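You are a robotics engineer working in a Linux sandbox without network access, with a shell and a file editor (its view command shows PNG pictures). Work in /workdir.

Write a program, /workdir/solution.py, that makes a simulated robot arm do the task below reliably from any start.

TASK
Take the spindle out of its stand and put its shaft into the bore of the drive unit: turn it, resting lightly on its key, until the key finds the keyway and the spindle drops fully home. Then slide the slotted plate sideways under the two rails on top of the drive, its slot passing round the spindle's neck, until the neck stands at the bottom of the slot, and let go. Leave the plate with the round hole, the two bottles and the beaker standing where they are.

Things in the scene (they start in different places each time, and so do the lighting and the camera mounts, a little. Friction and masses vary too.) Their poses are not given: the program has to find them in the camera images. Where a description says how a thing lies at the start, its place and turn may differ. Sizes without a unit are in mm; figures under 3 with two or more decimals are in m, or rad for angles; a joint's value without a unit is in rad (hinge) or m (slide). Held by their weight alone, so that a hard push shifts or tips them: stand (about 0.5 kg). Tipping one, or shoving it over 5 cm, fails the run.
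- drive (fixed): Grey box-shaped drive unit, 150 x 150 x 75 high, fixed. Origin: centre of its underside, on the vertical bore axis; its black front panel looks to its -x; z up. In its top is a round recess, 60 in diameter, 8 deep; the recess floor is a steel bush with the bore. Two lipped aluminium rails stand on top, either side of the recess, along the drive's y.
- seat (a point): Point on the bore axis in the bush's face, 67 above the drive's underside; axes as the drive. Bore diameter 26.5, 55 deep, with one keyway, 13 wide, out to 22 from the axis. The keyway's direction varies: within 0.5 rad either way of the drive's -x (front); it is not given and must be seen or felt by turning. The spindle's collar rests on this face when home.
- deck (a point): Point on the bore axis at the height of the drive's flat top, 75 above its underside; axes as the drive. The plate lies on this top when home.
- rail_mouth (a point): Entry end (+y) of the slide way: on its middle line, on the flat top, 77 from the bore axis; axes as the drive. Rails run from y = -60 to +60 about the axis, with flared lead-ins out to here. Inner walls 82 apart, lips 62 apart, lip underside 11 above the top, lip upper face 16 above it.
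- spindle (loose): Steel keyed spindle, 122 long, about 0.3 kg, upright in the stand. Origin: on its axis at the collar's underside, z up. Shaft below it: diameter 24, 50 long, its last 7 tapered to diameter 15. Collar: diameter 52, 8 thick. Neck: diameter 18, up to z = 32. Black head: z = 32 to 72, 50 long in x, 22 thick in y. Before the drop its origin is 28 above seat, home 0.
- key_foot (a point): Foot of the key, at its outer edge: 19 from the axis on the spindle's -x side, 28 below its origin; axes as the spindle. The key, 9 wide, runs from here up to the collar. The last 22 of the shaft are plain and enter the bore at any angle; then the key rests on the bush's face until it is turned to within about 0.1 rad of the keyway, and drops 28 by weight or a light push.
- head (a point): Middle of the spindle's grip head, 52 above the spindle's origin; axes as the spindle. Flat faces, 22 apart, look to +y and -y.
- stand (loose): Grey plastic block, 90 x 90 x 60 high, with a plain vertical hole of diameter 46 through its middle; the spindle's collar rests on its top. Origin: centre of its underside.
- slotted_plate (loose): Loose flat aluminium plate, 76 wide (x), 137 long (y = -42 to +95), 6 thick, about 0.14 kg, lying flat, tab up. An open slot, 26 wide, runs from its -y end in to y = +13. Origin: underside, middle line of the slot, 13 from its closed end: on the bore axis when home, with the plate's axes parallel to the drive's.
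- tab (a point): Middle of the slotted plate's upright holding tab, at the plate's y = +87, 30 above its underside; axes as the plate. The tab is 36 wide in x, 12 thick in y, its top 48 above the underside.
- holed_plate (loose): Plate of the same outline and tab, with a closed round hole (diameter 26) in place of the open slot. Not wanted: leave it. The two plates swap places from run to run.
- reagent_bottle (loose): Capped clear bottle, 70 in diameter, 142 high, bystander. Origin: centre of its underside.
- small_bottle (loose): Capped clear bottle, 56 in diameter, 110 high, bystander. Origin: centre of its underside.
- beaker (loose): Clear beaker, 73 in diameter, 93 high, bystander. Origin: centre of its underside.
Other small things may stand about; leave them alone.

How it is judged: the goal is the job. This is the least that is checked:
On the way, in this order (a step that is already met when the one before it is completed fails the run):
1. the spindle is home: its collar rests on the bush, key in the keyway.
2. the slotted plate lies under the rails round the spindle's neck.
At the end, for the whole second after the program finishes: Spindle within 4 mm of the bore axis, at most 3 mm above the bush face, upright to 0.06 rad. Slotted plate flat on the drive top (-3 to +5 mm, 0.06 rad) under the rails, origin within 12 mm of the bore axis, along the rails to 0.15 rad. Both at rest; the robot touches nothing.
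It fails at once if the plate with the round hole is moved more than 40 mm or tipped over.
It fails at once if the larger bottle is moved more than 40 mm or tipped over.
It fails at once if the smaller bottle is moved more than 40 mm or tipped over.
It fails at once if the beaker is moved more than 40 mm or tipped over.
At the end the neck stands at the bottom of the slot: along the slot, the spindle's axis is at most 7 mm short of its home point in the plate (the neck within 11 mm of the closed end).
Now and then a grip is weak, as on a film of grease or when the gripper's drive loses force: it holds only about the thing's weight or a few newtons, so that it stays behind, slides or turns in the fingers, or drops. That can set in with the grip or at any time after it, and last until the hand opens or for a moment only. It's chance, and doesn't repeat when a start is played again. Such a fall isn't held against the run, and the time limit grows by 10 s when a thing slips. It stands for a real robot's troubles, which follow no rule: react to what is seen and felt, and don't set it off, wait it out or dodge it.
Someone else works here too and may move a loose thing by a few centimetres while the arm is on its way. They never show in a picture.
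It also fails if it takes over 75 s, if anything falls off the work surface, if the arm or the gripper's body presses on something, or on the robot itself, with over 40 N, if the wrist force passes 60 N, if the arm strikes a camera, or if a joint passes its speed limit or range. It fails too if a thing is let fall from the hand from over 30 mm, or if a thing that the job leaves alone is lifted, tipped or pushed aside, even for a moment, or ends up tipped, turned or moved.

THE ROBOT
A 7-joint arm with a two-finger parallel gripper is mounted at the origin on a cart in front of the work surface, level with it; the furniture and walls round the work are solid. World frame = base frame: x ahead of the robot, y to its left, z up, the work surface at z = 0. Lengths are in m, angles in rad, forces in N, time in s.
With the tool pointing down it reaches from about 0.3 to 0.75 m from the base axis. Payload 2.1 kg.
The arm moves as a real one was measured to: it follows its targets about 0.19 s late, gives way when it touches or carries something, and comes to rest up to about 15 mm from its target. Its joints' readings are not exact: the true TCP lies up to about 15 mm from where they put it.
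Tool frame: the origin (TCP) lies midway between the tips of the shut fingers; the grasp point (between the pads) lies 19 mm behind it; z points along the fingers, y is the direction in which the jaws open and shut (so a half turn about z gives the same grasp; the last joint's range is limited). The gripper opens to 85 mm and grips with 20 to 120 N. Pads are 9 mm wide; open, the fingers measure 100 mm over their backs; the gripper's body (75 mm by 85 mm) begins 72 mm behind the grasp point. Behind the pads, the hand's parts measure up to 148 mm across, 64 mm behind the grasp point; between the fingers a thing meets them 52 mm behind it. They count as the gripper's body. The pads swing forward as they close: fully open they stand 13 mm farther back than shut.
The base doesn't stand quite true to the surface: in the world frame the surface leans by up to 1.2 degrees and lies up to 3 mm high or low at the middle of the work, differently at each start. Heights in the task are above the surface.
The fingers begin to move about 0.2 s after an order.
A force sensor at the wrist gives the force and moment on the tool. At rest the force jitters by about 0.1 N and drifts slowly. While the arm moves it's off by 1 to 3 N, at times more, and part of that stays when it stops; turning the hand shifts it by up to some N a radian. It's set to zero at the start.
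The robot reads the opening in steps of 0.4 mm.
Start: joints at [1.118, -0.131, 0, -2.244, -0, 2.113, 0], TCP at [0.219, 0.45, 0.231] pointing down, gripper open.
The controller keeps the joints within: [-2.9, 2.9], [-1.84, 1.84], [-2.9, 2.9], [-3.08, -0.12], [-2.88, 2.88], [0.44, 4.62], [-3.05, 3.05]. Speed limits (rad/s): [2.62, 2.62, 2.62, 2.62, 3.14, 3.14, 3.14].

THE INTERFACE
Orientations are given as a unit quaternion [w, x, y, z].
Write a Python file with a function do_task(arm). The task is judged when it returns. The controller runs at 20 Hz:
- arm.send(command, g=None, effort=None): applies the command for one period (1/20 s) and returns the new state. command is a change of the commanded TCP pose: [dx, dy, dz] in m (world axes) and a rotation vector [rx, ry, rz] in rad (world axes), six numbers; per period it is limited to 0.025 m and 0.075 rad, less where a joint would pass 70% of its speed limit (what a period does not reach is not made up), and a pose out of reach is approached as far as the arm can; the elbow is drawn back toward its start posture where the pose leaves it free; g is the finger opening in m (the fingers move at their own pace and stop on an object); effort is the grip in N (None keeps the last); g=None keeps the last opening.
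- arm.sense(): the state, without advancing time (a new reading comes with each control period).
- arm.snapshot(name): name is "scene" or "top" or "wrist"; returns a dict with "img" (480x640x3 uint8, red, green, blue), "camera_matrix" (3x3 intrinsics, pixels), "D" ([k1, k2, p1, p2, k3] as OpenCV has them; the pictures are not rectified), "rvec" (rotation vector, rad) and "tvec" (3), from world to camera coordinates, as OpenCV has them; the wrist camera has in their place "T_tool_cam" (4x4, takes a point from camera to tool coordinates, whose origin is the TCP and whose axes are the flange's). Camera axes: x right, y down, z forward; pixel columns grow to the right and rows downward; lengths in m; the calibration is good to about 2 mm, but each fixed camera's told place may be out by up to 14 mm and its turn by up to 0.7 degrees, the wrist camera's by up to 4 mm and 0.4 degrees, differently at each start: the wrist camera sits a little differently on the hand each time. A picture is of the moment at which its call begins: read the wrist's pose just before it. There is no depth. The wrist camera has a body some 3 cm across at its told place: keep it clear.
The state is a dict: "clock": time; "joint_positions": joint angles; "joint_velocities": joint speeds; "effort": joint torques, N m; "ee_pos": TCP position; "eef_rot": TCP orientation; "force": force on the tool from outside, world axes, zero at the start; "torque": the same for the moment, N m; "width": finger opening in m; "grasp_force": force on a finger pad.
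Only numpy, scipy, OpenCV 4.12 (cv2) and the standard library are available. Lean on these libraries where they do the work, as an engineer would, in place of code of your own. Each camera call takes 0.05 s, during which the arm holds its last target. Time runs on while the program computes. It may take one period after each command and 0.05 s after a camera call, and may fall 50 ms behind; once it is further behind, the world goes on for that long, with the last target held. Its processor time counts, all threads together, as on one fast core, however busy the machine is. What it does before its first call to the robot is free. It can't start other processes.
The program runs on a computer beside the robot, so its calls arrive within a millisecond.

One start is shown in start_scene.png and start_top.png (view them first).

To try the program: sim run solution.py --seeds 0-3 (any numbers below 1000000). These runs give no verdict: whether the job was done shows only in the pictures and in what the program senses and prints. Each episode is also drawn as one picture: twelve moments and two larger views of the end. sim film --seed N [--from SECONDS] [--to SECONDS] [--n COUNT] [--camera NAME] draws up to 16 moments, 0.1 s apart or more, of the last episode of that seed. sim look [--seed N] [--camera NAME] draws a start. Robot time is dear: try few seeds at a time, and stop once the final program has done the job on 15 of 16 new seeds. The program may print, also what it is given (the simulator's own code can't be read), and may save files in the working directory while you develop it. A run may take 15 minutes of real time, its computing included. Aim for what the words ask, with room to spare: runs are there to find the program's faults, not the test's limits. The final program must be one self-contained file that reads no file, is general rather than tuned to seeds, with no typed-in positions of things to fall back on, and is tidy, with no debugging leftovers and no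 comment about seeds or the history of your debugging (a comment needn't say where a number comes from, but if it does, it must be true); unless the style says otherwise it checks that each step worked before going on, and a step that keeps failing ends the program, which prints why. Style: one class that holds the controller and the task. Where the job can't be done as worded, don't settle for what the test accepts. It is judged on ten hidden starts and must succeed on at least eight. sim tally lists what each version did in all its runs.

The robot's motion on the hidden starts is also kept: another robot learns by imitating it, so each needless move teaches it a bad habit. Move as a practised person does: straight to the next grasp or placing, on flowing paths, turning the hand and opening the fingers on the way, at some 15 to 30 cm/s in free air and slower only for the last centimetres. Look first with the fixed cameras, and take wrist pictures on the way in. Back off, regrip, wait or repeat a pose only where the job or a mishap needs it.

View /workdir/start_scene.png

View /workdir/start_top.png

```bash
cd /workdir; ls -la; sim --help; nproc; python3 -V
```

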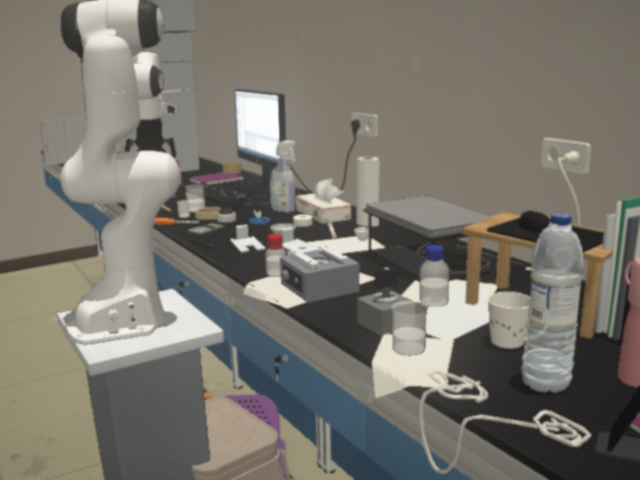

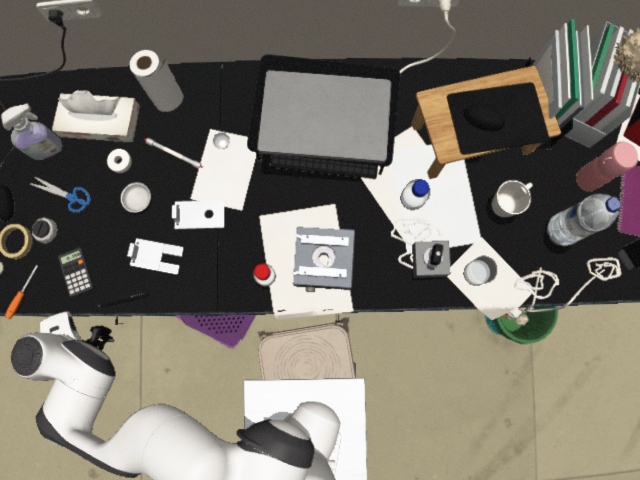

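```text
total 848
drwxr-xr-x  3 agent agent   4096 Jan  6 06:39 .
drwxr-xr-x 23 root  root    4096 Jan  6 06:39 ..
drwxr-xr-x  2 agent agent   4096 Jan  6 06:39 pics
-rw-r--r--  1 agent agent 360602 Jan  1  1970 start_scene.png
-rw-r--r--  1 agent agent 490184 Jan  1  1970 start_top.png
usage: sim [-h] {run,look,film,tally} ...

positional arguments:
  {run,look,film,tally}

options:
  -h, --help            show this help message and exit
4
Python 3.13.15
```

```bash
cd /workdir; for c in run look film tally; do sim $c --help; done; ls pics; sim tally; python3 -c "import cv2,scipy,numpy;print(cv2.__version__,scipy.__version__,numpy.__version__)"; pip list 2>/dev/null
```

```text
usage: sim run [-h] [--seeds SEEDS] [--film] program

positional arguments:
  program

options:
  -h, --help     show this help message and exit
  --seeds SEEDS
  --film
usage: sim look [-h] [--seed SEED] [--camera CAMERA]

options:
  -h, --help       show this help message and exit
  --seed SEED
  --camera CAMERA
usage: sim film [-h] [--seed SEED] [--from START] [--to STOP] [--n N]
                [--camera CAMERA]

options:
  -h, --help       show this help message and exit
  --seed SEED
  --from START
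  --to STOP
  --n N
  --camera CAMERA
usage: sim tally [-h] [program]

positional arguments:
  program

options:
  -h, --help  show this help message and exit
no runs yet
4.12.0 1.16.1 2.3.5
```

```bash
cd /workdir; mkdir -p d; cat > cap.py <<'E'
import pickle, os, glob
def do_task(arm):
    s=arm.sense()
    d={'s':s}
    for n in ('top','scene','wrist'): d[n]=arm.snapshot(n)
    k=len(glob.glob('/workdir/d/c*.pkl'))
    pickle.dump(d,open(f'/workdir/d/c{k}.pkl','wb'))
    print(k,s)
    for n in ('top','scene','wrist'): print(n,{a:b for a,b in d[n].items() if a!='img'})
E
time sim run cap.py --seeds 0; ls d pics
```

```text
seed 0: ran (1.45 s)
  peaks (forces smoothed over 0.04 s; joint_speed as a share of its limit): {'wrist_N': 0.05, 'joint_speed': 0.0}
  printed:
    0 {'clock': 0.0, 'joint_positions': array([ 1.11797857e+00, -1.31842156e-01, -9.54181677e-04, -2.24293973e+00,
           -1.33250425e-07,  2.11288266e+00,  4.02847127e-05]), 'joint_velocities': array([-0.00206551, -0.0009002 , -0.00176949,  0.00014026,  0.00083622,
            0.0036345 ,  0.00024078]), 'effort': array([-2.76874037e-02, -2.65375059e+01, -1.20255719e-01,  2.28398205e+01,
            6.79804159e-01,  2.28639705e+00, -1.13343022e-02]), 'ee_pos': array([0.21938933, 0.44986867, 0.23205535]), 'eef_rot': array([-5.26122850e-04,  8.48052627e-01,  5.29911259e-01,  7.23672939e-04]), 'force': array([0., 0., 0.]), 'torque': array([-0.00390049, -0.00252298, -0.00586695]), 'grasp_force': 0.0, 'width': 0.085409}
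    top {'camera_matrix': array([[578.22624566,   0.        , 323.8258231 ],
           [  0.        , 578.22624566, 240.92406044],
           [  0.        ,   0.        ,   1.        ]]), 'D': array([-0.17357109,  0.        ,  0.        ,  0.        ,  0.        ]), 'rvec': array([ 2.1255304 , -2.13382485,  0.1688972 ]), 'tvec': array([-0.02531409,  0.53343349,  1.47319739])}
    scene {'camera_matrix': array([[658.77202235,   0.        , 332.16434282],
           [  0.        , 658.77202235, 242.6202638 ],
           [  0.        ,   0.        ,   1.        ]]), 'D': array([-0.14782897,  0.        ,  0.        ,  0.        ,  0.        ]), 'rvec': array([ 1.76670597, -0.55711934,  0.36474872]), 'tvec': array([-0.44833635,  0.17855371,  1.52663529])}
    wrist {'camera_matrix': array([[487.9846584 ,   0.        , 315.4178835 ],
           [  0.        , 487.9846584 , 248.09019753],
           [  0.        ,   0.        ,   1.        ]]), 'D': array([-0.10191052,  0.        ,  0.        ,  0.        ,  0.        ]), 'T_tool_cam': array([[-1.57941463e-04,  9.62280409e-01,  2.72059534e-01,
            -7.67724481e-02],
           [-9.99999987e-01, -1.49858396e-04, -5.04877087e-05,
             1.32456843e-02],
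           [-7.81292772e-06, -2.72059539e-01,  9.62280420e-01,
            -1.71809675e-01],
           [ 0.00000000e+00,  0.00000000e+00,  0.00000000e+00,
             1.00000000e+00]])}
1 run
d:
c0.pkl

pics:

real	0m9.683s
user	0m0.039s
sys	0m0.004s
```

```bash
cd /workdir; sim run cap.py --seeds 1-11 | grep -E "^seed"; cat > v.py <<'E'
import pickle,cv2,numpy as np
ds=[pickle.load(open(f'd/c{k}.pkl','rb')) for k in range(12)]
for j in range(3):
    ims=[d['top']['img'][...,::-1] for d in ds[4*j:4*j+4]]
    ims=[cv2.resize(i[100:360,60:580],None,fx=1.8,fy=1.8,interpolation=cv2.INTER_CUBIC) for i in ims]
    cv2.imwrite(f'd/t{j}.png',np.vstack([np.hstack(ims[:2]),np.hstack(ims[2:])]))
cv2.imwrite('d/w.png',np.hstack([ds[0]['wrist']['img'][...,::-1],ds[1]['wrist']['img'][...,::-1]]))
for d in ds:
    for n in('top','scene'):
        c=d[n];R=cv2.Rodrigues(c['rvec'])[0];print(n,(-R.T@c['tvec']).round(3),R[2].round(3),c['camera_matrix'][0,0].round(),c['D'][0].round(3),end=' ')
    print(d['wrist']['T_tool_cam'][:3,3].round(4),d['wrist']['T_tool_cam'][:3,2].round(3),d['wrist']['camera_matrix'][0,0].round())
E
python3 v.py; ls pics
```

```text
seed 1: ran (1.45 s)
seed 2: ran (1.45 s)
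seed 3: ran (1.45 s)
seed 4: ran (1.45 s)
seed 5: ran (1.45 s)
seed 6: ran (1.45 s)
seed 7: ran (1.45 s)
seed 8: ran (1.45 s)
seed 9: ran (1.45 s)
seed 10: ran (1.45 s)
seed 11: ran (1.45 s)
top [ 0.28  -0.041  1.541] [ 0.167  0.009 -0.986] 578.0 -0.174 scene [-0.383 -1.452  0.554] [ 0.518  0.814 -0.263] 659.0 -0.148 [-0.0768  0.0132 -0.1718] [ 0.272 -0.     0.962] 488.0
top [ 0.246 -0.052  1.551] [ 0.172  0.003 -0.985] 578.0 -0.174 scene [-0.389 -1.43   0.544] [ 0.514  0.816 -0.264] 659.0 -0.148 [-0.0768  0.0132 -0.1718] [ 0.272 -0.     0.962] 488.0
top [ 0.295 -0.03   1.531] [ 0.13  -0.001 -0.992] 578.0 -0.174 scene [-0.354 -1.425  0.578] [ 0.515  0.809 -0.283] 659.0 -0.148 [-0.0768  0.0132 -0.1718] [ 0.272 -0.     0.962] 488.0
top [ 0.257 -0.065  1.564] [ 0.171  0.018 -0.985] 578.0 -0.174 scene [-0.392 -1.448  0.544] [ 0.519  0.814 -0.262] 659.0 -0.148 [-0.0768  0.0132 -0.1718] [ 0.272 -0.     0.962] 488.0
top [ 0.291 -0.029  1.526] [ 0.157 -0.011 -0.988] 578.0 -0.174 scene [-0.366 -1.416  0.609] [ 0.511  0.803 -0.307] 659.0 -0.148 [-0.0768  0.0132 -0.1718] [ 0.272 -0.     0.962] 488.0
top [ 0.251 -0.062  1.552] [ 0.175  0.012 -0.984] 578.0 -0.174 scene [-0.372 -1.423  0.541] [ 0.523  0.813 -0.256] 659.0 -0.148 [-0.0768  0.0132 -0.1718] [ 0.272 -0.     0.962] 488.0
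top [ 0.254 -0.052  1.525] [ 0.17  -0.008 -0.985] 578.0 -0.174 scene [-0.404 -1.442  0.529] [ 0.539  0.807 -0.243] 659.0 -0.148 [-0.0768  0.0132 -0.1718] [ 0.272 -0.     0.962] 488.0
top [ 0.277 -0.058  1.565] [ 0.149  0.004 -0.989] 578.0 -0.174 scene [-0.355 -1.414  0.601] [ 0.51   0.812 -0.283] 659.0 -0.148 [-0.0768  0.0132 -0.1718] [ 0.272 -0.     0.962] 488.0
top [ 0.26  -0.031  1.554] [ 0.173 -0.016 -0.985] 578.0 -0.174 scene [-0.389 -1.421  0.59 ] [ 0.537  0.795 -0.283] 659.0 -0.148 [-0.0768  0.0132 -0.1718] [ 0.272 -0.     0.962] 488.0
top [ 0.274 -0.025  1.558] [ 0.167  0.003 -0.986] 578.0 -0.174 scene [-0.384 -1.406  0.585] [ 0.522  0.808 -0.274] 659.0 -0.148 [-0.0768  0.0132 -0.1718] [ 0.272 -0.     0.962] 488.0
top [ 0.285 -0.056  1.564] [ 0.148  0.    -0.989] 578.0 -0.174 scene [-0.389 -1.422  0.567] [ 0.534  0.801 -0.27 ] 659.0 -0.148 [-0.0768  0.0132 -0.1718] [ 0.272 -0.     0.962] 488.0
top [ 0.235 -0.027  1.524] [ 0.188 -0.006 -0.982] 578.0 -0.174 scene [-0.402 -1.417  0.581] [ 0.516  0.806 -0.29 ] 659.0 -0.148 [-0.0768  0.0132 -0.1718] [ 0.272 -0.     0.962] 488.0
```

View /workdir/d/t0.png

View /workdir/d/t1.png

View /workdir/d/t2.png

View /workdir/d/w.png

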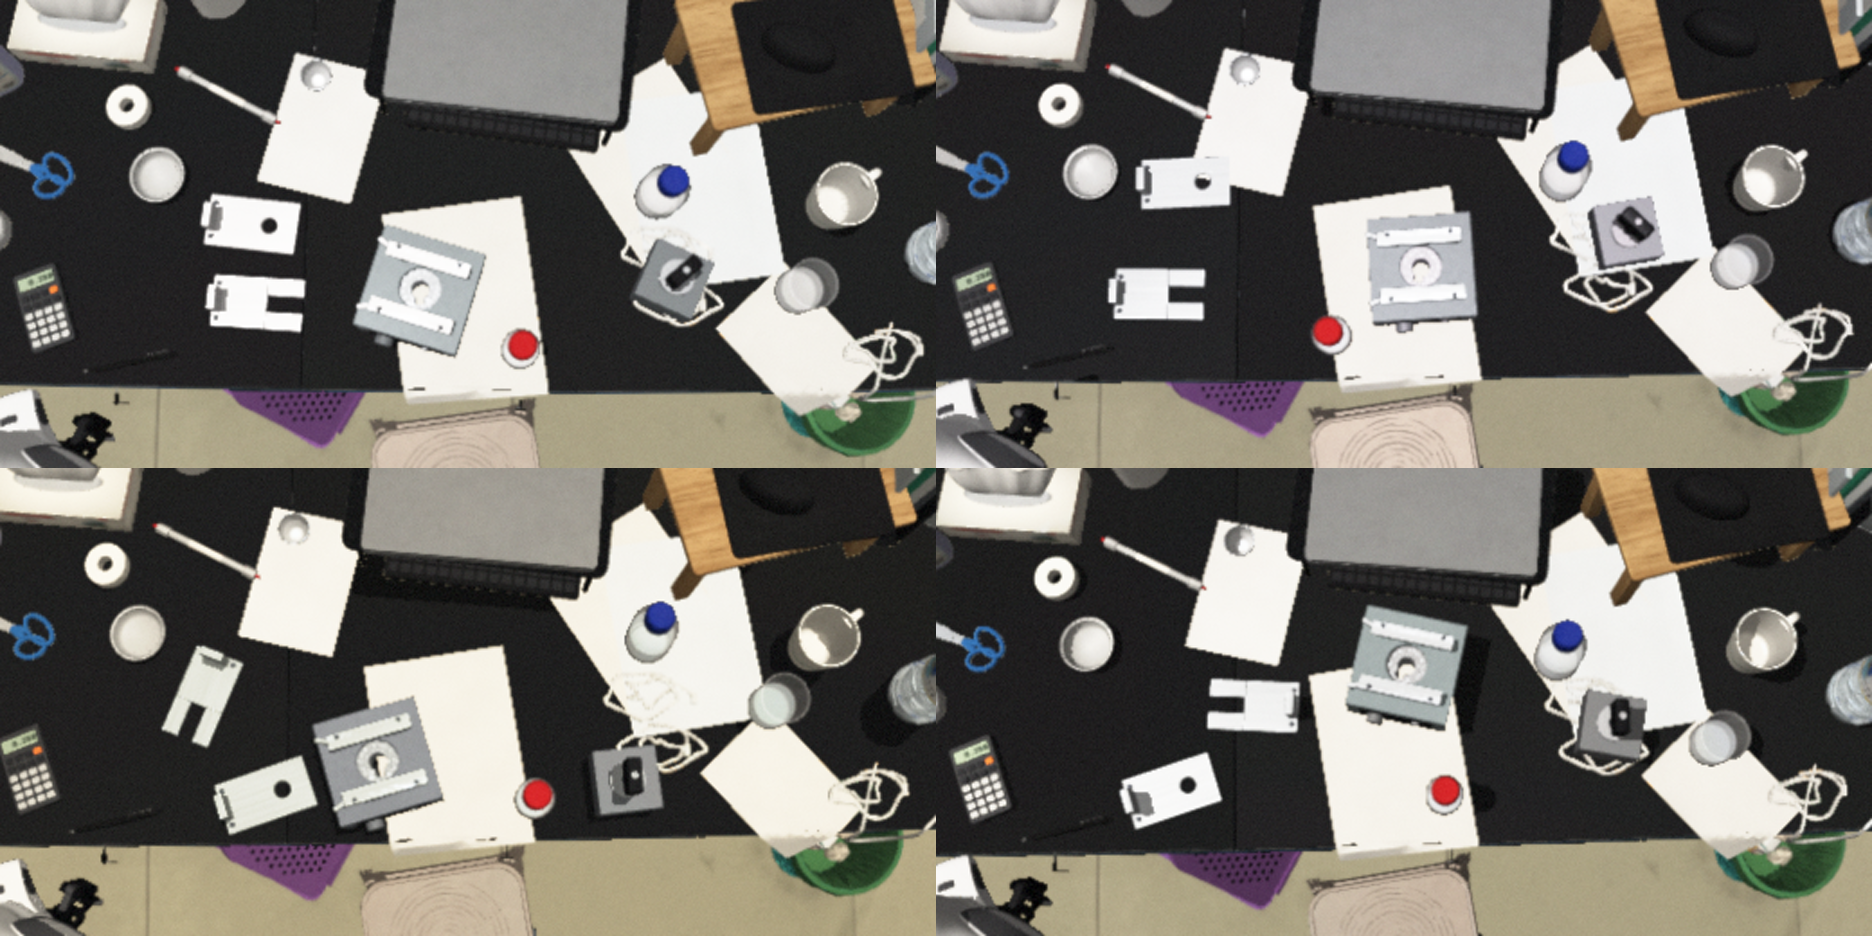

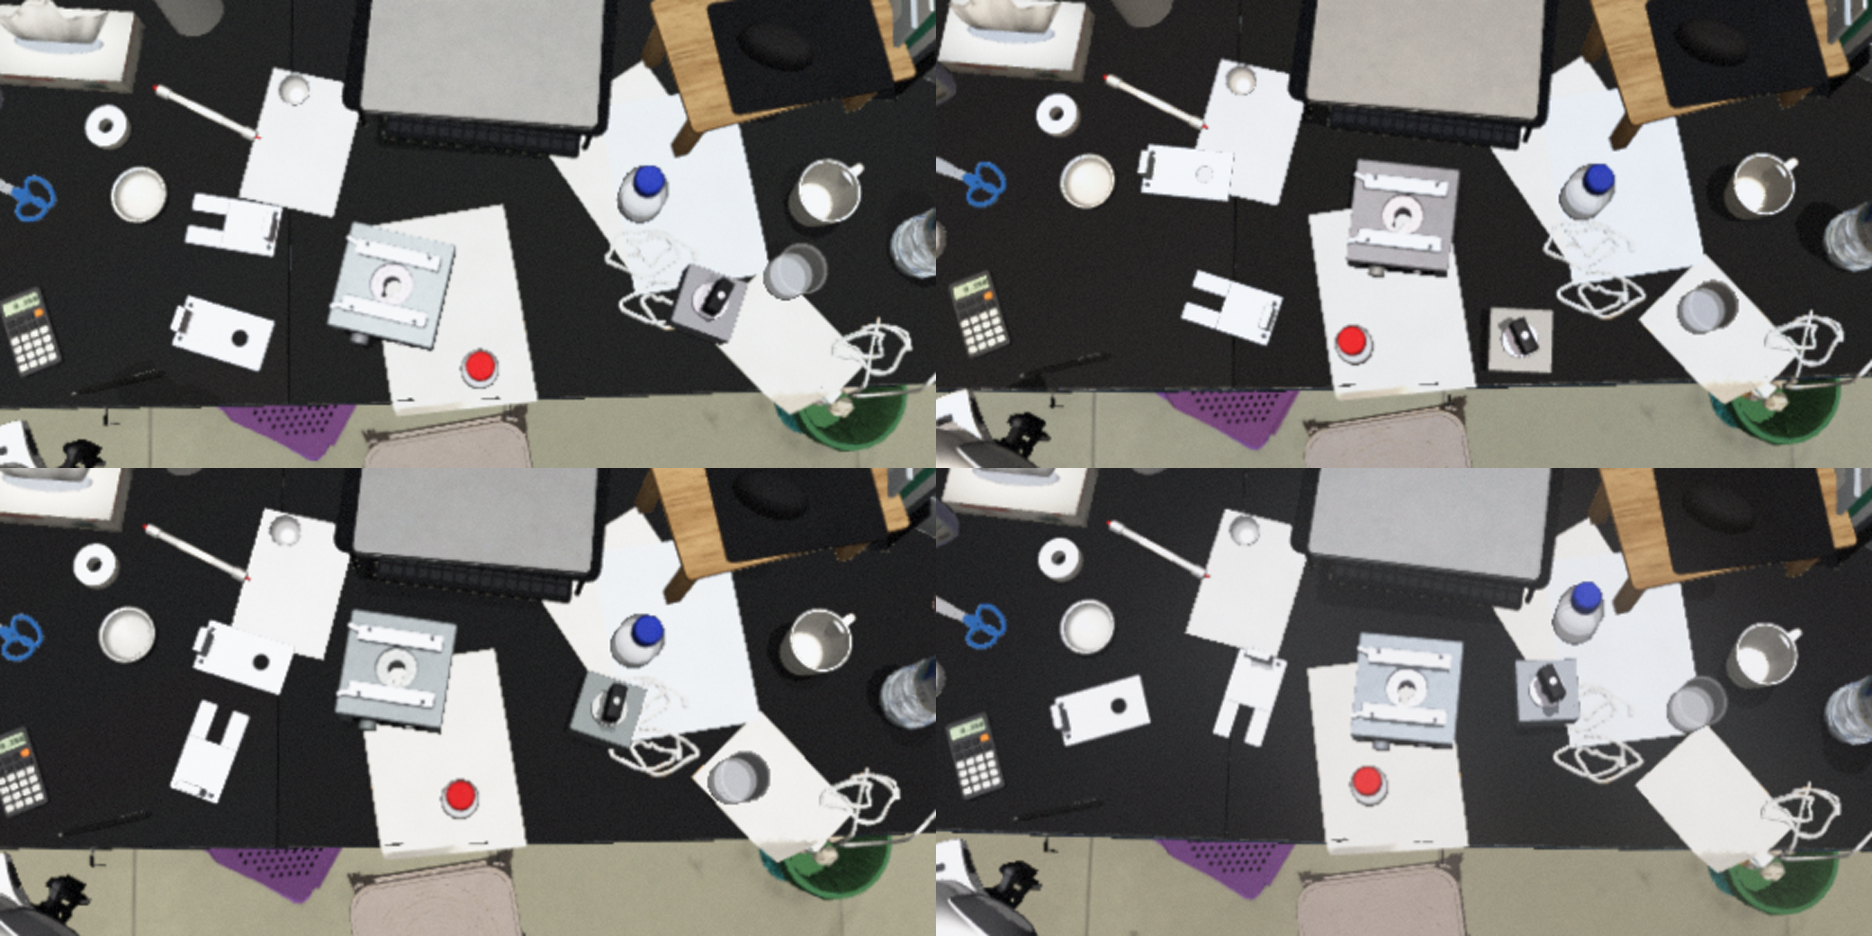

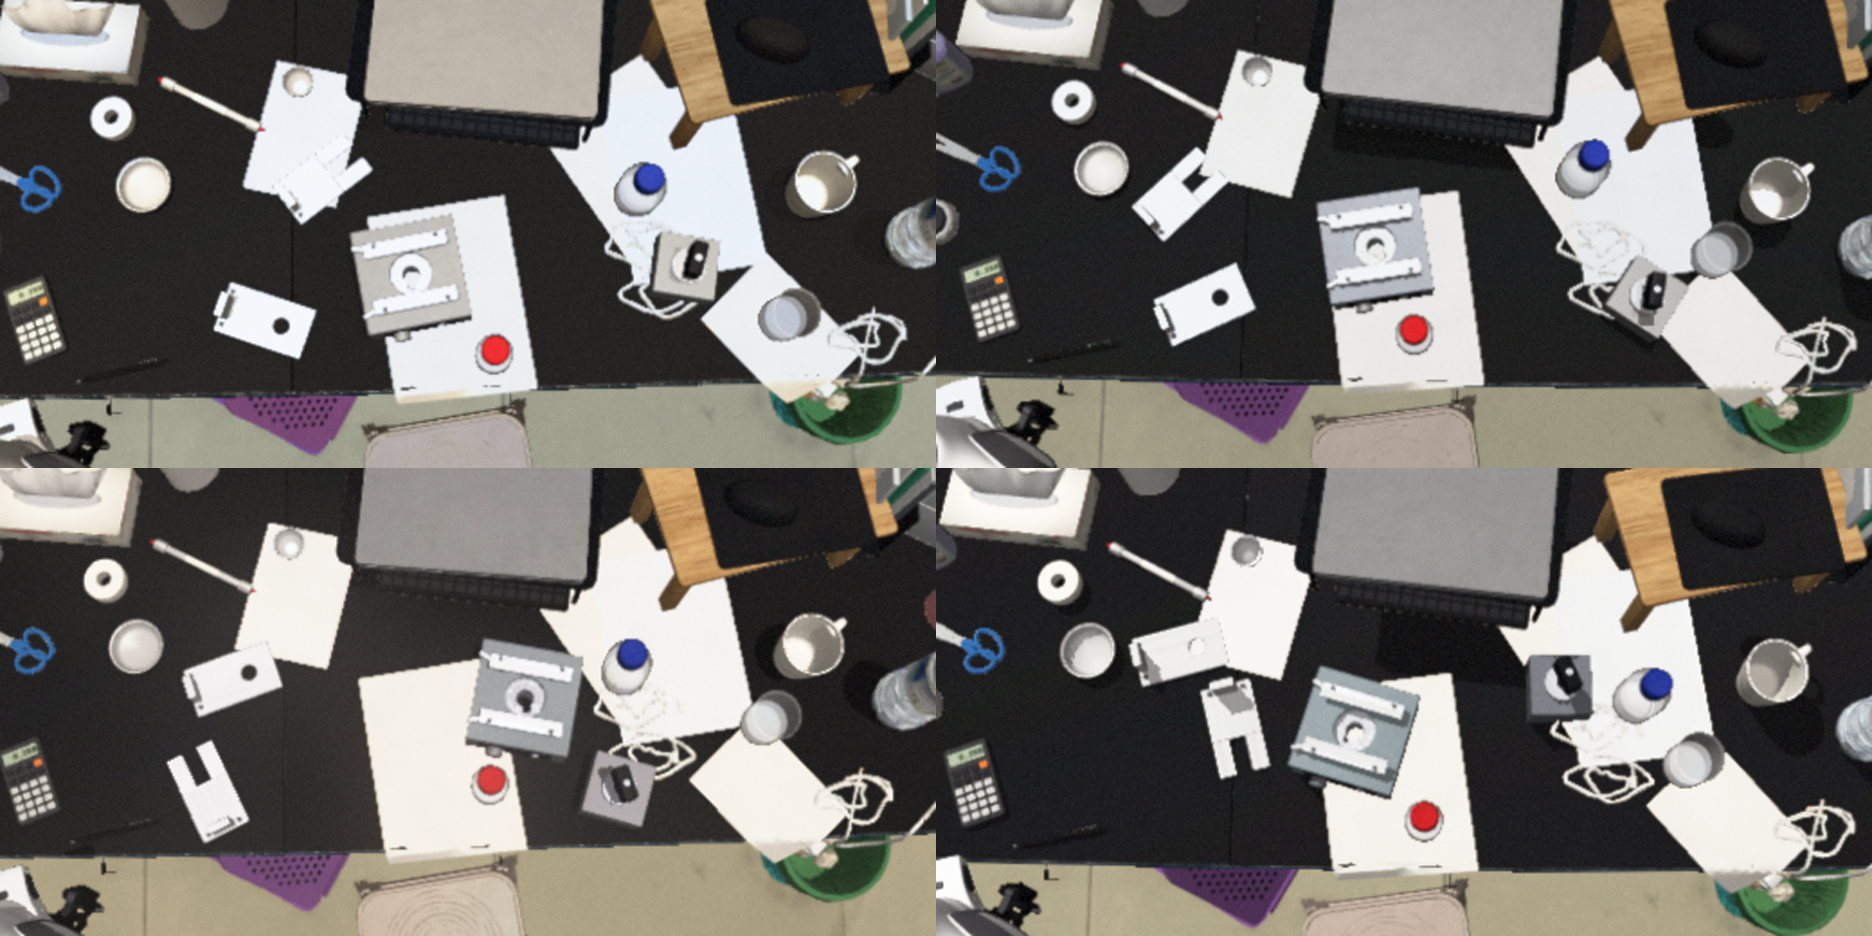

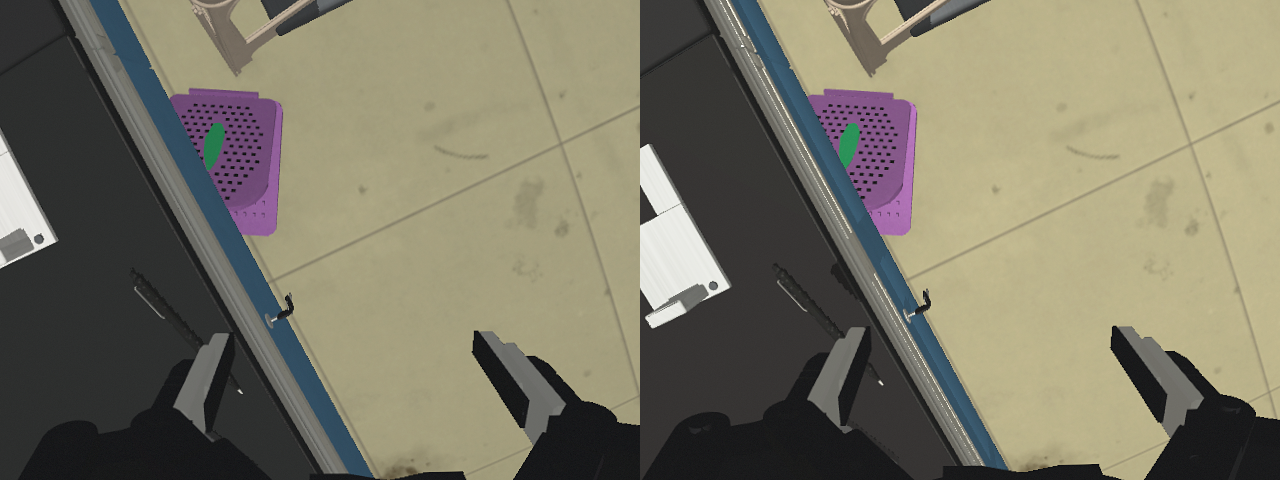

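```bash
cd /workdir; cat > v.py <<'E'
import pickle,cv2,numpy as np
ds=[pickle.load(open(f'd/c{k}.pkl','rb')) for k in range(12)]
def ortho(c,z,x0,x1,y0,y1,r):
    X,Y=np.meshgrid(np.arange(x1,x0,-r),np.arange(y1,y0,-r),indexing='ij')
    P=np.stack([X,Y,0*X+z],-1).reshape(-1,3)
    uv=cv2.projectPoints(P,c['rvec'],c['tvec'],c['camera_matrix'],c['D'])[0].reshape(*X.shape,2).astype('f4')
    return cv2.remap(c['img'],uv,None,cv2.INTER_CUBIC)[...,::-1]
cv2.imwrite('d/o.png',np.vstack([ortho(ds[k]['top'],0.0,.3,.8,-.55,.55,.0007) for k in (8,10)]))
E
python3 v.py
```

View /workdir/d/o.png

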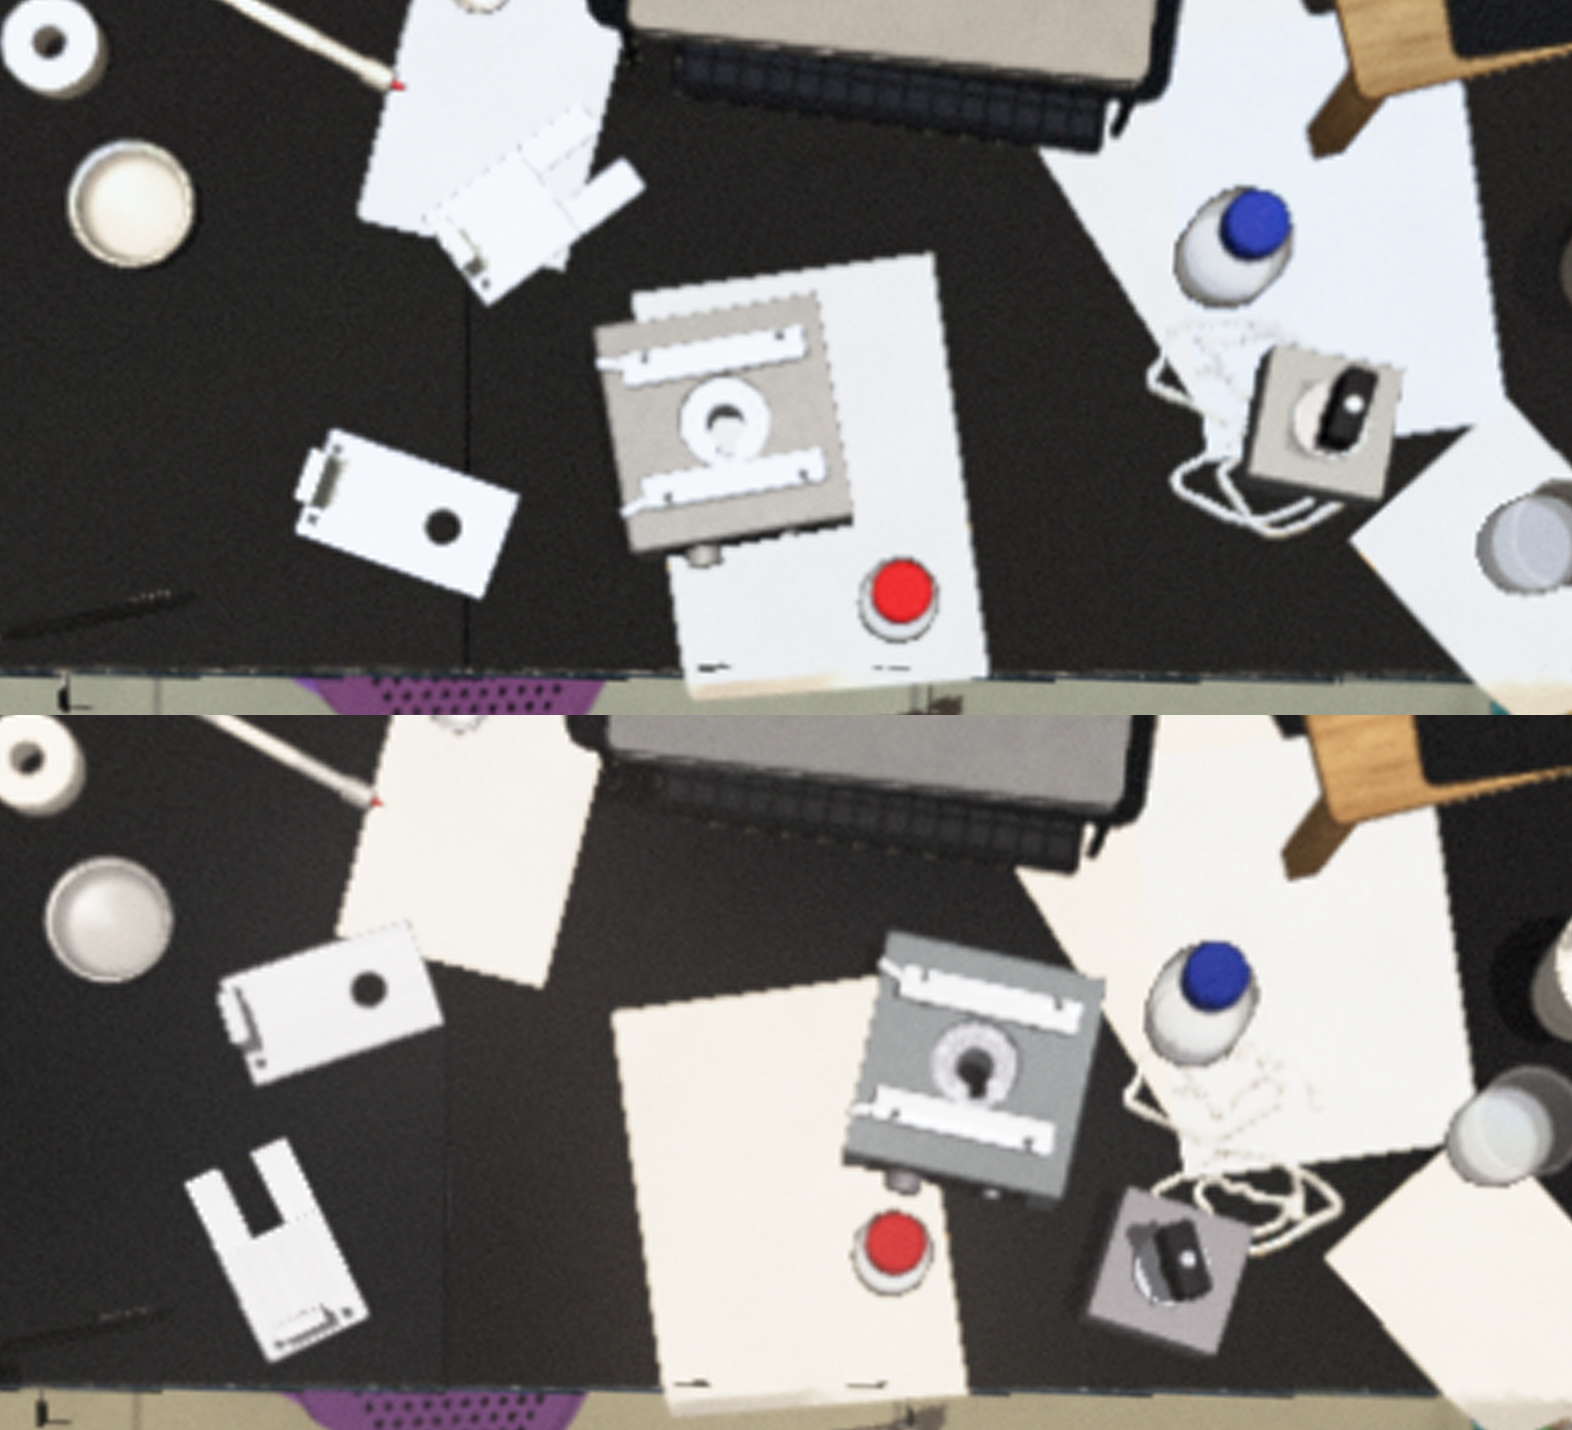

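```bash
cd /workdir; cat > survey.py <<'E'
import pickle, glob, numpy as np
from scipy.spatial.transform import Rotation as Ro
def down(y): return Ro.from_euler('z',y)*Ro.from_euler('x',np.pi)
def do_task(arm):
    s=arm.sense(); log=[]; pics=[]
    p=s['ee_pos'].copy(); R=Ro.from_quat(s['eef_rot'],scalar_first=True)
    def go(q,y,T,g=None,hold=10):
        nonlocal p,R,s
        p0,R0=p.copy(),R; rv=(down(y)*R0.inv()).as_rotvec(); n=int(T*20)
        for i in range(1,n+hold+1):
            u=min(1,i/n);u=u*u*(3-2*u)
            pn=p0+u*(np.array(q)-p0);Rn=Ro.from_rotvec(u*rv)*R0
            s=arm.send(np.r_[pn-p,(Rn*R.inv()).as_rotvec()],g); p,R=pn,Rn
            log.append((p.copy(),R.as_quat(scalar_first=True),s))
        pics.append((s,arm.snapshot('wrist')))
    go((.62,.2,.25),0,2.4,hold=20)
    go((.62,.2,.13),0.,1,g=.05)
    go((.5,.04,.28),0,1.2)
    go((.5,.04,.18),0,.8,g=.03)
    go((.5,-.36,.27),0,2.2,g=0.,hold=20)
    go((.5,-.36,.18),0,.8,g=.05,hold=30)
    pics.append((s,arm.snapshot('scene')))
    pickle.dump((log,pics),open('/workdir/d/s.pkl','wb'))
E
sim run survey.py --seeds 8; cat > v.py <<'E'
import pickle,cv2,numpy as np
from scipy.spatial.transform import Rotation as Ro
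np.set_printoptions(precision=1,suppress=True,linewidth=170)
log,pics=pickle.load(open('d/s.pkl','rb'))
im=[p[1]['img'][...,::-1] for p in pics]
cv2.imwrite('d/o.png',np.vstack([np.hstack(im[0:6:2]),np.hstack(im[1:6:2])]))
for p,q,s in log[::3]:
    print(round(s['clock'],2),p*1e3,(s['ee_pos']-p)*1e3,(Ro.from_quat(s['eef_rot'],scalar_first=True)*Ro.from_quat(q,scalar_first=True).inv()).as_rotvec()*1e3,s['force'],round(s['width']*1e3,1))
E
python3 v.py
```

View /workdir/d/o.png

```text
seed 8: ran (15.05 s)
  peaks (forces smoothed over 0.04 s; joint_speed as a share of its limit): {'wrist_N': 1.25, 'joint_speed': 0.3}; upsets: ['slotted_plate was moved 16 mm at 4.2 s']
seed 8 drawn, picture: /workdir/pics/film_13_8.png
1 run
0.05 [219.9 449.6 232.1] [-0.5  0.3 -0. ] [-0.1  0.   1.4] [ 0.1 -0.  -0.1] 85.4
0.2 [227.3 445.  232.4] [-7.5  4.7 -0.3] [ 0.   0.1 21.1] [ 0.1  0.1 -0. ] 85.4
0.35 [242.5 435.5 233.1] [-17.9  11.8  -1.1] [ 0.5  0.9 52.5] [-0.6 -0.4 -0.2] 85.4
0.5 [264.3 421.9 234.1] [-26.   18.2  -2. ] [ 1.7  2.7 81.5] [-0.5 -0.  -0.1] 85.4
0.65 [291.7 404.8 235.3] [-31.6  22.8  -3.3] [  3.7   5.2 102.4] [0.2 0.7 0.7] 85.4
0.8 [323.3 385.1 236.7] [-36.8  25.4  -4.8] [  6.4   7.7 118. ] [ 0.4  1.6 -0.8] 85.4
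0.95 [358.  363.4 238.3] [-41.5  26.7  -4.5] [ 12.2   6.9 129.7] [-0.1  2.1 -0.3] 85.4
1.1 [394.7 340.5 239.9] [-44.9  27.3  -2.5] [ 20.4   1.  137.7] [-0.4  1.6 -0. ] 85.4
1.25 [432.2 317.1 241.6] [-46.3  27.5  -1. ] [ 26.3  -7.1 142.2] [ 0.3  2.4 -2. ] 85.4
1.4 [469.3 294.  243.3] [-45.6  26.4  -0.9] [ 25.6 -16.3 143.7] [-1.8 -0.4 -0.9] 85.4
1.55 [504.9 271.8 244.8] [-43.7  23.1  -0.8] [ 17.2 -23.4 141.8] [-0.1  1.5  0.6] 85.4
1.7 [537.6 251.4 246.3] [-40.6  18.6  -0.4] [  6.1 -28.7 135.5] [-1.3  1.5 -0.6] 85.4
1.85 [566.5 233.4 247.6] [-36.9  14.9   0. ] [  1.2 -29.5 123.6] [-1.2  1.2 -0.8] 85.4
2.0 [590.3 218.5 248.7] [-31.6  11.    0.2] [ -1.8 -28.7 107.1] [-0.4  1.5 -0.6] 85.4
2.15 [607.9 207.6 249.5] [-24.4   6.7   0. ] [ -4.3 -27.4  86.6] [ 0.4  0.1 -0.4] 85.4
2.3 [618.  201.3 249.9] [-14.9   1.2  -0.3] [ -7.  -26.2  61.4] [0.5 0.7 0.6] 85.4
2.45 [620. 200. 250.] [-3.6 -5.2 -0.7] [-10.4 -25.6  33.3] [ 0.4  0.9 -0.4] 85.4
2.6 [620. 200. 250.] [ 2.2 -6.7 -1.5] [-11.5 -24.8  20.4] [-0.2  1.  -0.6] 85.4
2.75 [620. 200. 250.] [ 3.  -4.2 -1.7] [ -8.3 -23.5  17.2] [-1.1  1.3 -0.2] 85.4
2.9 [620. 200. 250.] [ 2.8 -2.2 -1.5] [ -4.2 -22.4  16. ] [-0.9  1.2 -0.3] 85.4
3.05 [620. 200. 250.] [ 2.8 -1.4 -1.5] [ -0.5 -21.3  15. ] [-0.8  0.7 -0. ] 85.4
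3.2 [620. 200. 250.] [ 2.8 -0.9 -1.7] [  3.1 -20.1  14. ] [-0.3  1.6 -0.1] 85.4
3.35 [620. 200. 250.] [ 2.7 -0.2 -1.9] [  6.4 -18.9  13.3] [-0.1  1.1 -0.3] 85.4
3.55 [620.  200.  246.6] [2.6 0.7 1.3] [ 10.3 -17.6  12.5] [-0.4  1.2  0. ] 85.4
3.7 [620.  200.  231.2] [ 2.4  1.1 15.7] [ 12.1 -15.5  12. ] [-0.1  0.9  0.5] 79.3
3.85 [620.  200.  207.8] [ 0.7  0.9 31.3] [ 9.9 -3.5 11.4] [1.  0.2 0.1] 57.1
4.0 [620. 200. 181.] [ 0.5  0.6 38.1] [ 7.3  3.4 10.6] [-0.9  1.7  0.7] 50.2
4.15 [620.  200.  155.9] [ 1.1  0.3 34.9] [4.6 5.2 9.9] [-0.8  0.7  0. ] 50.2
4.3 [620.  200.  137.3] [ 0.8 -0.1 25.2] [1.7 7.6 9.6] [-0.3  0.8 -0.8] 50.2
4.45 [620. 200. 130.] [ 0.1 -0.4 10.8] [-0.2 10.2  9.6] [ 0.2  0.7 -0.4] 50.2
4.6 [620. 200. 130.] [-0.4 -0.4 -0.1] [-0.2 13.1  9.6] [-0.7  1.4  0.3] 50.2
4.75 [620. 200. 130.] [-0.2  0.  -1.1] [ 2.2 13.3  9.4] [-0.2  1.4 -0.2] 50.2
4.9 [620. 200. 130.] [-0.1  0.2 -1.2] [ 3.7 13.3  9.3] [-0.2  1.5  0.1] 50.2
5.1 [617.6 196.9 133. ] [ 2.3  3.4 -4.3] [ 4.2 13.5  9.2] [-0.4  1.2  0.2] 50.2
5.25 [606.5 182.1 146.8] [ 13.9  16.7 -17.5] [ 3.3 12.4  8.7] [-0.1  2.2 -0.7] 50.2
5.4 [588.9 158.5 168.9] [ 30.2  31.  -32.5] [1.7 7.1 0.7] [-0.4  1.2 -1.7] 50.2
5.55 [567.5 130.  195.6] [ 44.4  40.3 -41.1] [  2.8  -4.4 -11.1] [-0.6  1.3 -1.2] 50.2
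5.7 [545.1 100.2 223.6] [ 50.6  42.3 -41.5] [  3.6  -7.7 -15.4] [-0.4  1.2 -2. ] 50.2
5.85 [524.7  72.9 249.2] [ 49.   37.7 -35.1] [  3.7  -6.6 -17.5] [0.  1.  1.4] 50.2
6.0 [508.9  51.9 268.9] [ 41.4  29.1 -25.2] [  5.3  -6.4 -18.6] [1.3 0.7 0.2] 50.2
6.15 [500.6  40.8 279.2] [ 29.3  17.2 -12.6] [  7.9  -8.4 -18.5] [-0.1  0.3  0.1] 50.2
6.3 [500.  40. 280.] [16.6  5.2  0.1] [ 11.1 -13.1 -17.9] [-1.   1.1  0.9] 50.2
6.45 [500.  40. 280.] [11.3  2.7  2.8] [ 13.4 -15.4 -16.6] [-0.5  1.3  0.4] 50.2
6.6 [500.  40. 280.] [9.  3.5 0.4] [ 12.7 -10.3 -14.6] [-0.4  1.2  0.1] 50.2
6.8 [500.   40.  278.9] [8.2 4.  0.6] [ 11.3  -8.5 -13.3] [-0.4  1.2 -0. ] 50.2
6.95 [500.   40.  264.4] [ 7.6  3.7 14.4] [ 10.5  -7.2 -13.6] [-0.1  1.4  1.1] 50.2
7.1 [500.   40.  239.3] [ 3.5  2.8 32. ] [  8.7   2.7 -13.8] [-0.6  2.3  1. ] 30.6
7.25 [500.   40.  211.6] [ 2.4  2.3 39.8] [  7.    1.8 -13.6] [-1.1  0.6 -0.5] 29.9
7.4 [500.   40.  189.2] [ 1.8  1.6 33.3] [  3.5   2.9 -12.8] [-2.3  1.2 -1.3] 29.9
7.55 [500.  40. 180.] [ 0.8  0.9 15.6] [ -0.7   7.6 -11.8] [-0.1  1.2 -0.1] 29.9
7.7 [500.  40. 180.] [-0.2  0.3  0.4] [ -3.8  13.9 -11.1] [-0.6  1.5 -1.1] 29.9
7.85 [500.  40. 180.] [-0.   0.2 -1.6] [ -4.6  14.9 -11. ] [-0.5  1.5  0.2] 29.9
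8.0 [500.  40. 180.] [ 0.2  0.  -1.6] [ -4.7  14.1 -11. ] [-0.5  1.1  0.1] 29.9
8.2 [500.   37.6 180.5] [ 0.3  2.4 -2.1] [ -5.   14.  -10.9] [-0.4  1.1  0.5] 29.9
8.35 [500.   25.7 183.2] [ 0.4 12.7 -4.8] [ -5.   14.  -10.4] [-0.2  2.1 -0.2] 24.1
8.5 [500.    5.1 187.8] [ 1.1 25.2 -9.1] [-4.7 13.4 -9.6] [-1.   2.3 -0.9] 1.5
8.65 [500.  -22.5 194.1] [  2.5  35.2 -12.9] [ -3.1   8.9 -10.1] [-0.5  2.9 -0.3] 0.0
8.8 [500.  -55.7 201.5] [  4.9  41.5 -15.3] [ -0.7  -1.4 -12. ] [-0.4  3.5 -0.1] 0.0
8.95 [500.  -93.  209.9] [  7.   45.6 -16.6] [  1.  -12.3 -14. ] [ 2.   0.7 -0.9] 0.0
9.1 [ 500.  -132.8  218.9] [  6.5  48.3 -16.8] [  1.8 -15.7 -15.3] [-0.9  0.3  0.7] 0.0
9.25 [ 500.  -173.6  228.1] [  4.4  49.9 -14.7] [  1.7 -19.9 -15.6] [-1.8  3.6 -0.4] 0.0
9.4 [ 500.  -213.9  237.1] [  1.5  49.6 -11.3] [ -1.1 -24.7 -15. ] [1.3 1.2 0.2] 0.0
9.55 [ 500.  -252.2  245.8] [-0.9 46.9 -9. ] [ -8.1 -25.7 -13.6] [-2.8  1.9  0.6] 0.0
9.7 [ 500.  -287.   253.6] [-3.  41.6 -7.9] [-18.6 -21.8 -11.4] [-1.7  0.4  0. ] 0.0
9.85 [ 500.  -316.6  260.2] [-4.1 35.4 -6.9] [-24.5 -17.6 -10.5] [ 0.2  1.2 -0.1] 0.0
10.0 [ 500.  -339.7  265.4] [-4.2 28.  -5.5] [-26.4 -14.7  -9.9] [-0.1  0.3 -0.4] 0.0
10.15 [ 500.  -354.7  268.8] [-3.9 18.2 -3.8] [-27.5 -12.1  -9.9] [-0.4  1.2  0.2] 0.0
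10.3 [ 500. -360.  270.] [-3.5  5.7 -1.9] [-28.7  -9.4 -10.1] [-0.1  1.7  1. ] 0.0
10.45 [ 500. -360.  270.] [-2.4 -3.2 -0.9] [-29.6  -7.2  -9.9] [-0.5  0.8 -0. ] 0.0
10.6 [ 500. -360.  270.] [-0.2 -3.8 -1.4] [-28.4  -6.6  -7.9] [-0.   1.6  0.2] 0.0
10.75 [ 500. -360.  270.] [ 1.3 -2.3 -1.6] [-26.2  -7.6  -4.8] [-0.2  1.4 -0.2] 0.0
10.9 [ 500. -360.  270.] [ 1.8 -1.9 -1.5] [-24.2  -9.   -4. ] [-0.4  1.2 -0.3] 0.0
11.05 [ 500. -360.  270.] [ 2.  -1.9 -1.6] [-22.4 -10.3  -4.1] [-0.3  1.1 -0. ] 0.0
11.2 [ 500. -360.  270.] [ 2.3 -1.7 -1.7] [-20.5 -11.5  -3.8] [-0.7  1.4 -0.1] 0.0
11.4 [ 500. -360.  269.] [ 2.8 -1.3 -0.8] [-18.2 -13.   -3.2] [-0.3  1.4 -0.3] 0.0
11.55 [ 500.  -360.   255.9] [ 2.9 -1.1 11.8] [-16.7 -13.4  -2.9] [-0.5  1.2  0.2] 0.0
11.7 [ 500.  -360.   233.4] [ 2.1 -0.4 29. ] [-11.   -6.2  -2.8] [-0.5  0.7  1.2] 21.1
11.85 [ 500.  -360.   208.5] [ 1.2 -0.  36.5] [-5.7  3.3 -2.9] [-0.2  1.4  1.6] 43.3
12.0 [ 500.  -360.   188.3] [ 1.3 -0.7 30.3] [-5.7  7.7 -2.9] [0.2 2.4 0. ] 50.2
12.15 [ 500. -360.  180.] [ 0.7 -0.7 13.7] [-4.8 13.2 -2.6] [-1.7  2.6 -0.3] 50.2
12.3 [ 500. -360.  180.] [-0.  -0.2 -0. ] [-2.4 17.4 -2.3] [-0.7  1.5 -0.4] 50.2
12.45 [ 500. -360.  180.] [ 0.2 -0.1 -1.6] [-0.9 16.6 -2.3] [-0.2  1.   0.5] 50.2
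12.6 [ 500. -360.  180.] [ 0.5 -0.1 -1.7] [ 0.3 15.  -2.4] [-0.5  1.1  0.1] 50.2
12.75 [ 500. -360.  180.] [ 0.8  0.1 -1.8] [ 1.7 13.9 -2.3] [-0.4  1.2  0.2] 50.2
12.9 [ 500. -360.  180.] [ 1.   0.4 -1.9] [ 3.1 12.9 -2.2] [-0.1  1.3 -0. ] 50.2
13.05 [ 500. -360.  180.] [ 1.2  0.6 -2. ] [ 4.4 12.  -2.2] [-0.1  1.2 -0.2] 50.2
13.2 [ 500. -360.  180.] [ 1.3  0.9 -2.1] [ 5.7 11.2 -2. ] [-0.5  1.6 -0.4] 50.2
13.35 [ 500. -360.  180.] [ 1.5  1.  -2.1] [ 6.8 10.2 -2. ] [-0.3  1.3 -0.2] 50.2
13.5 [ 500. -360.  180.] [ 1.7  1.2 -2.2] [ 7.9  9.5 -1.9] [-0.3  1.2 -0.1] 50.2
13.65 [ 500. -360.  180.] [ 1.8  1.4 -2.3] [ 8.9  8.8 -1.8] [-0.5  1.3  0. ] 50.2
```

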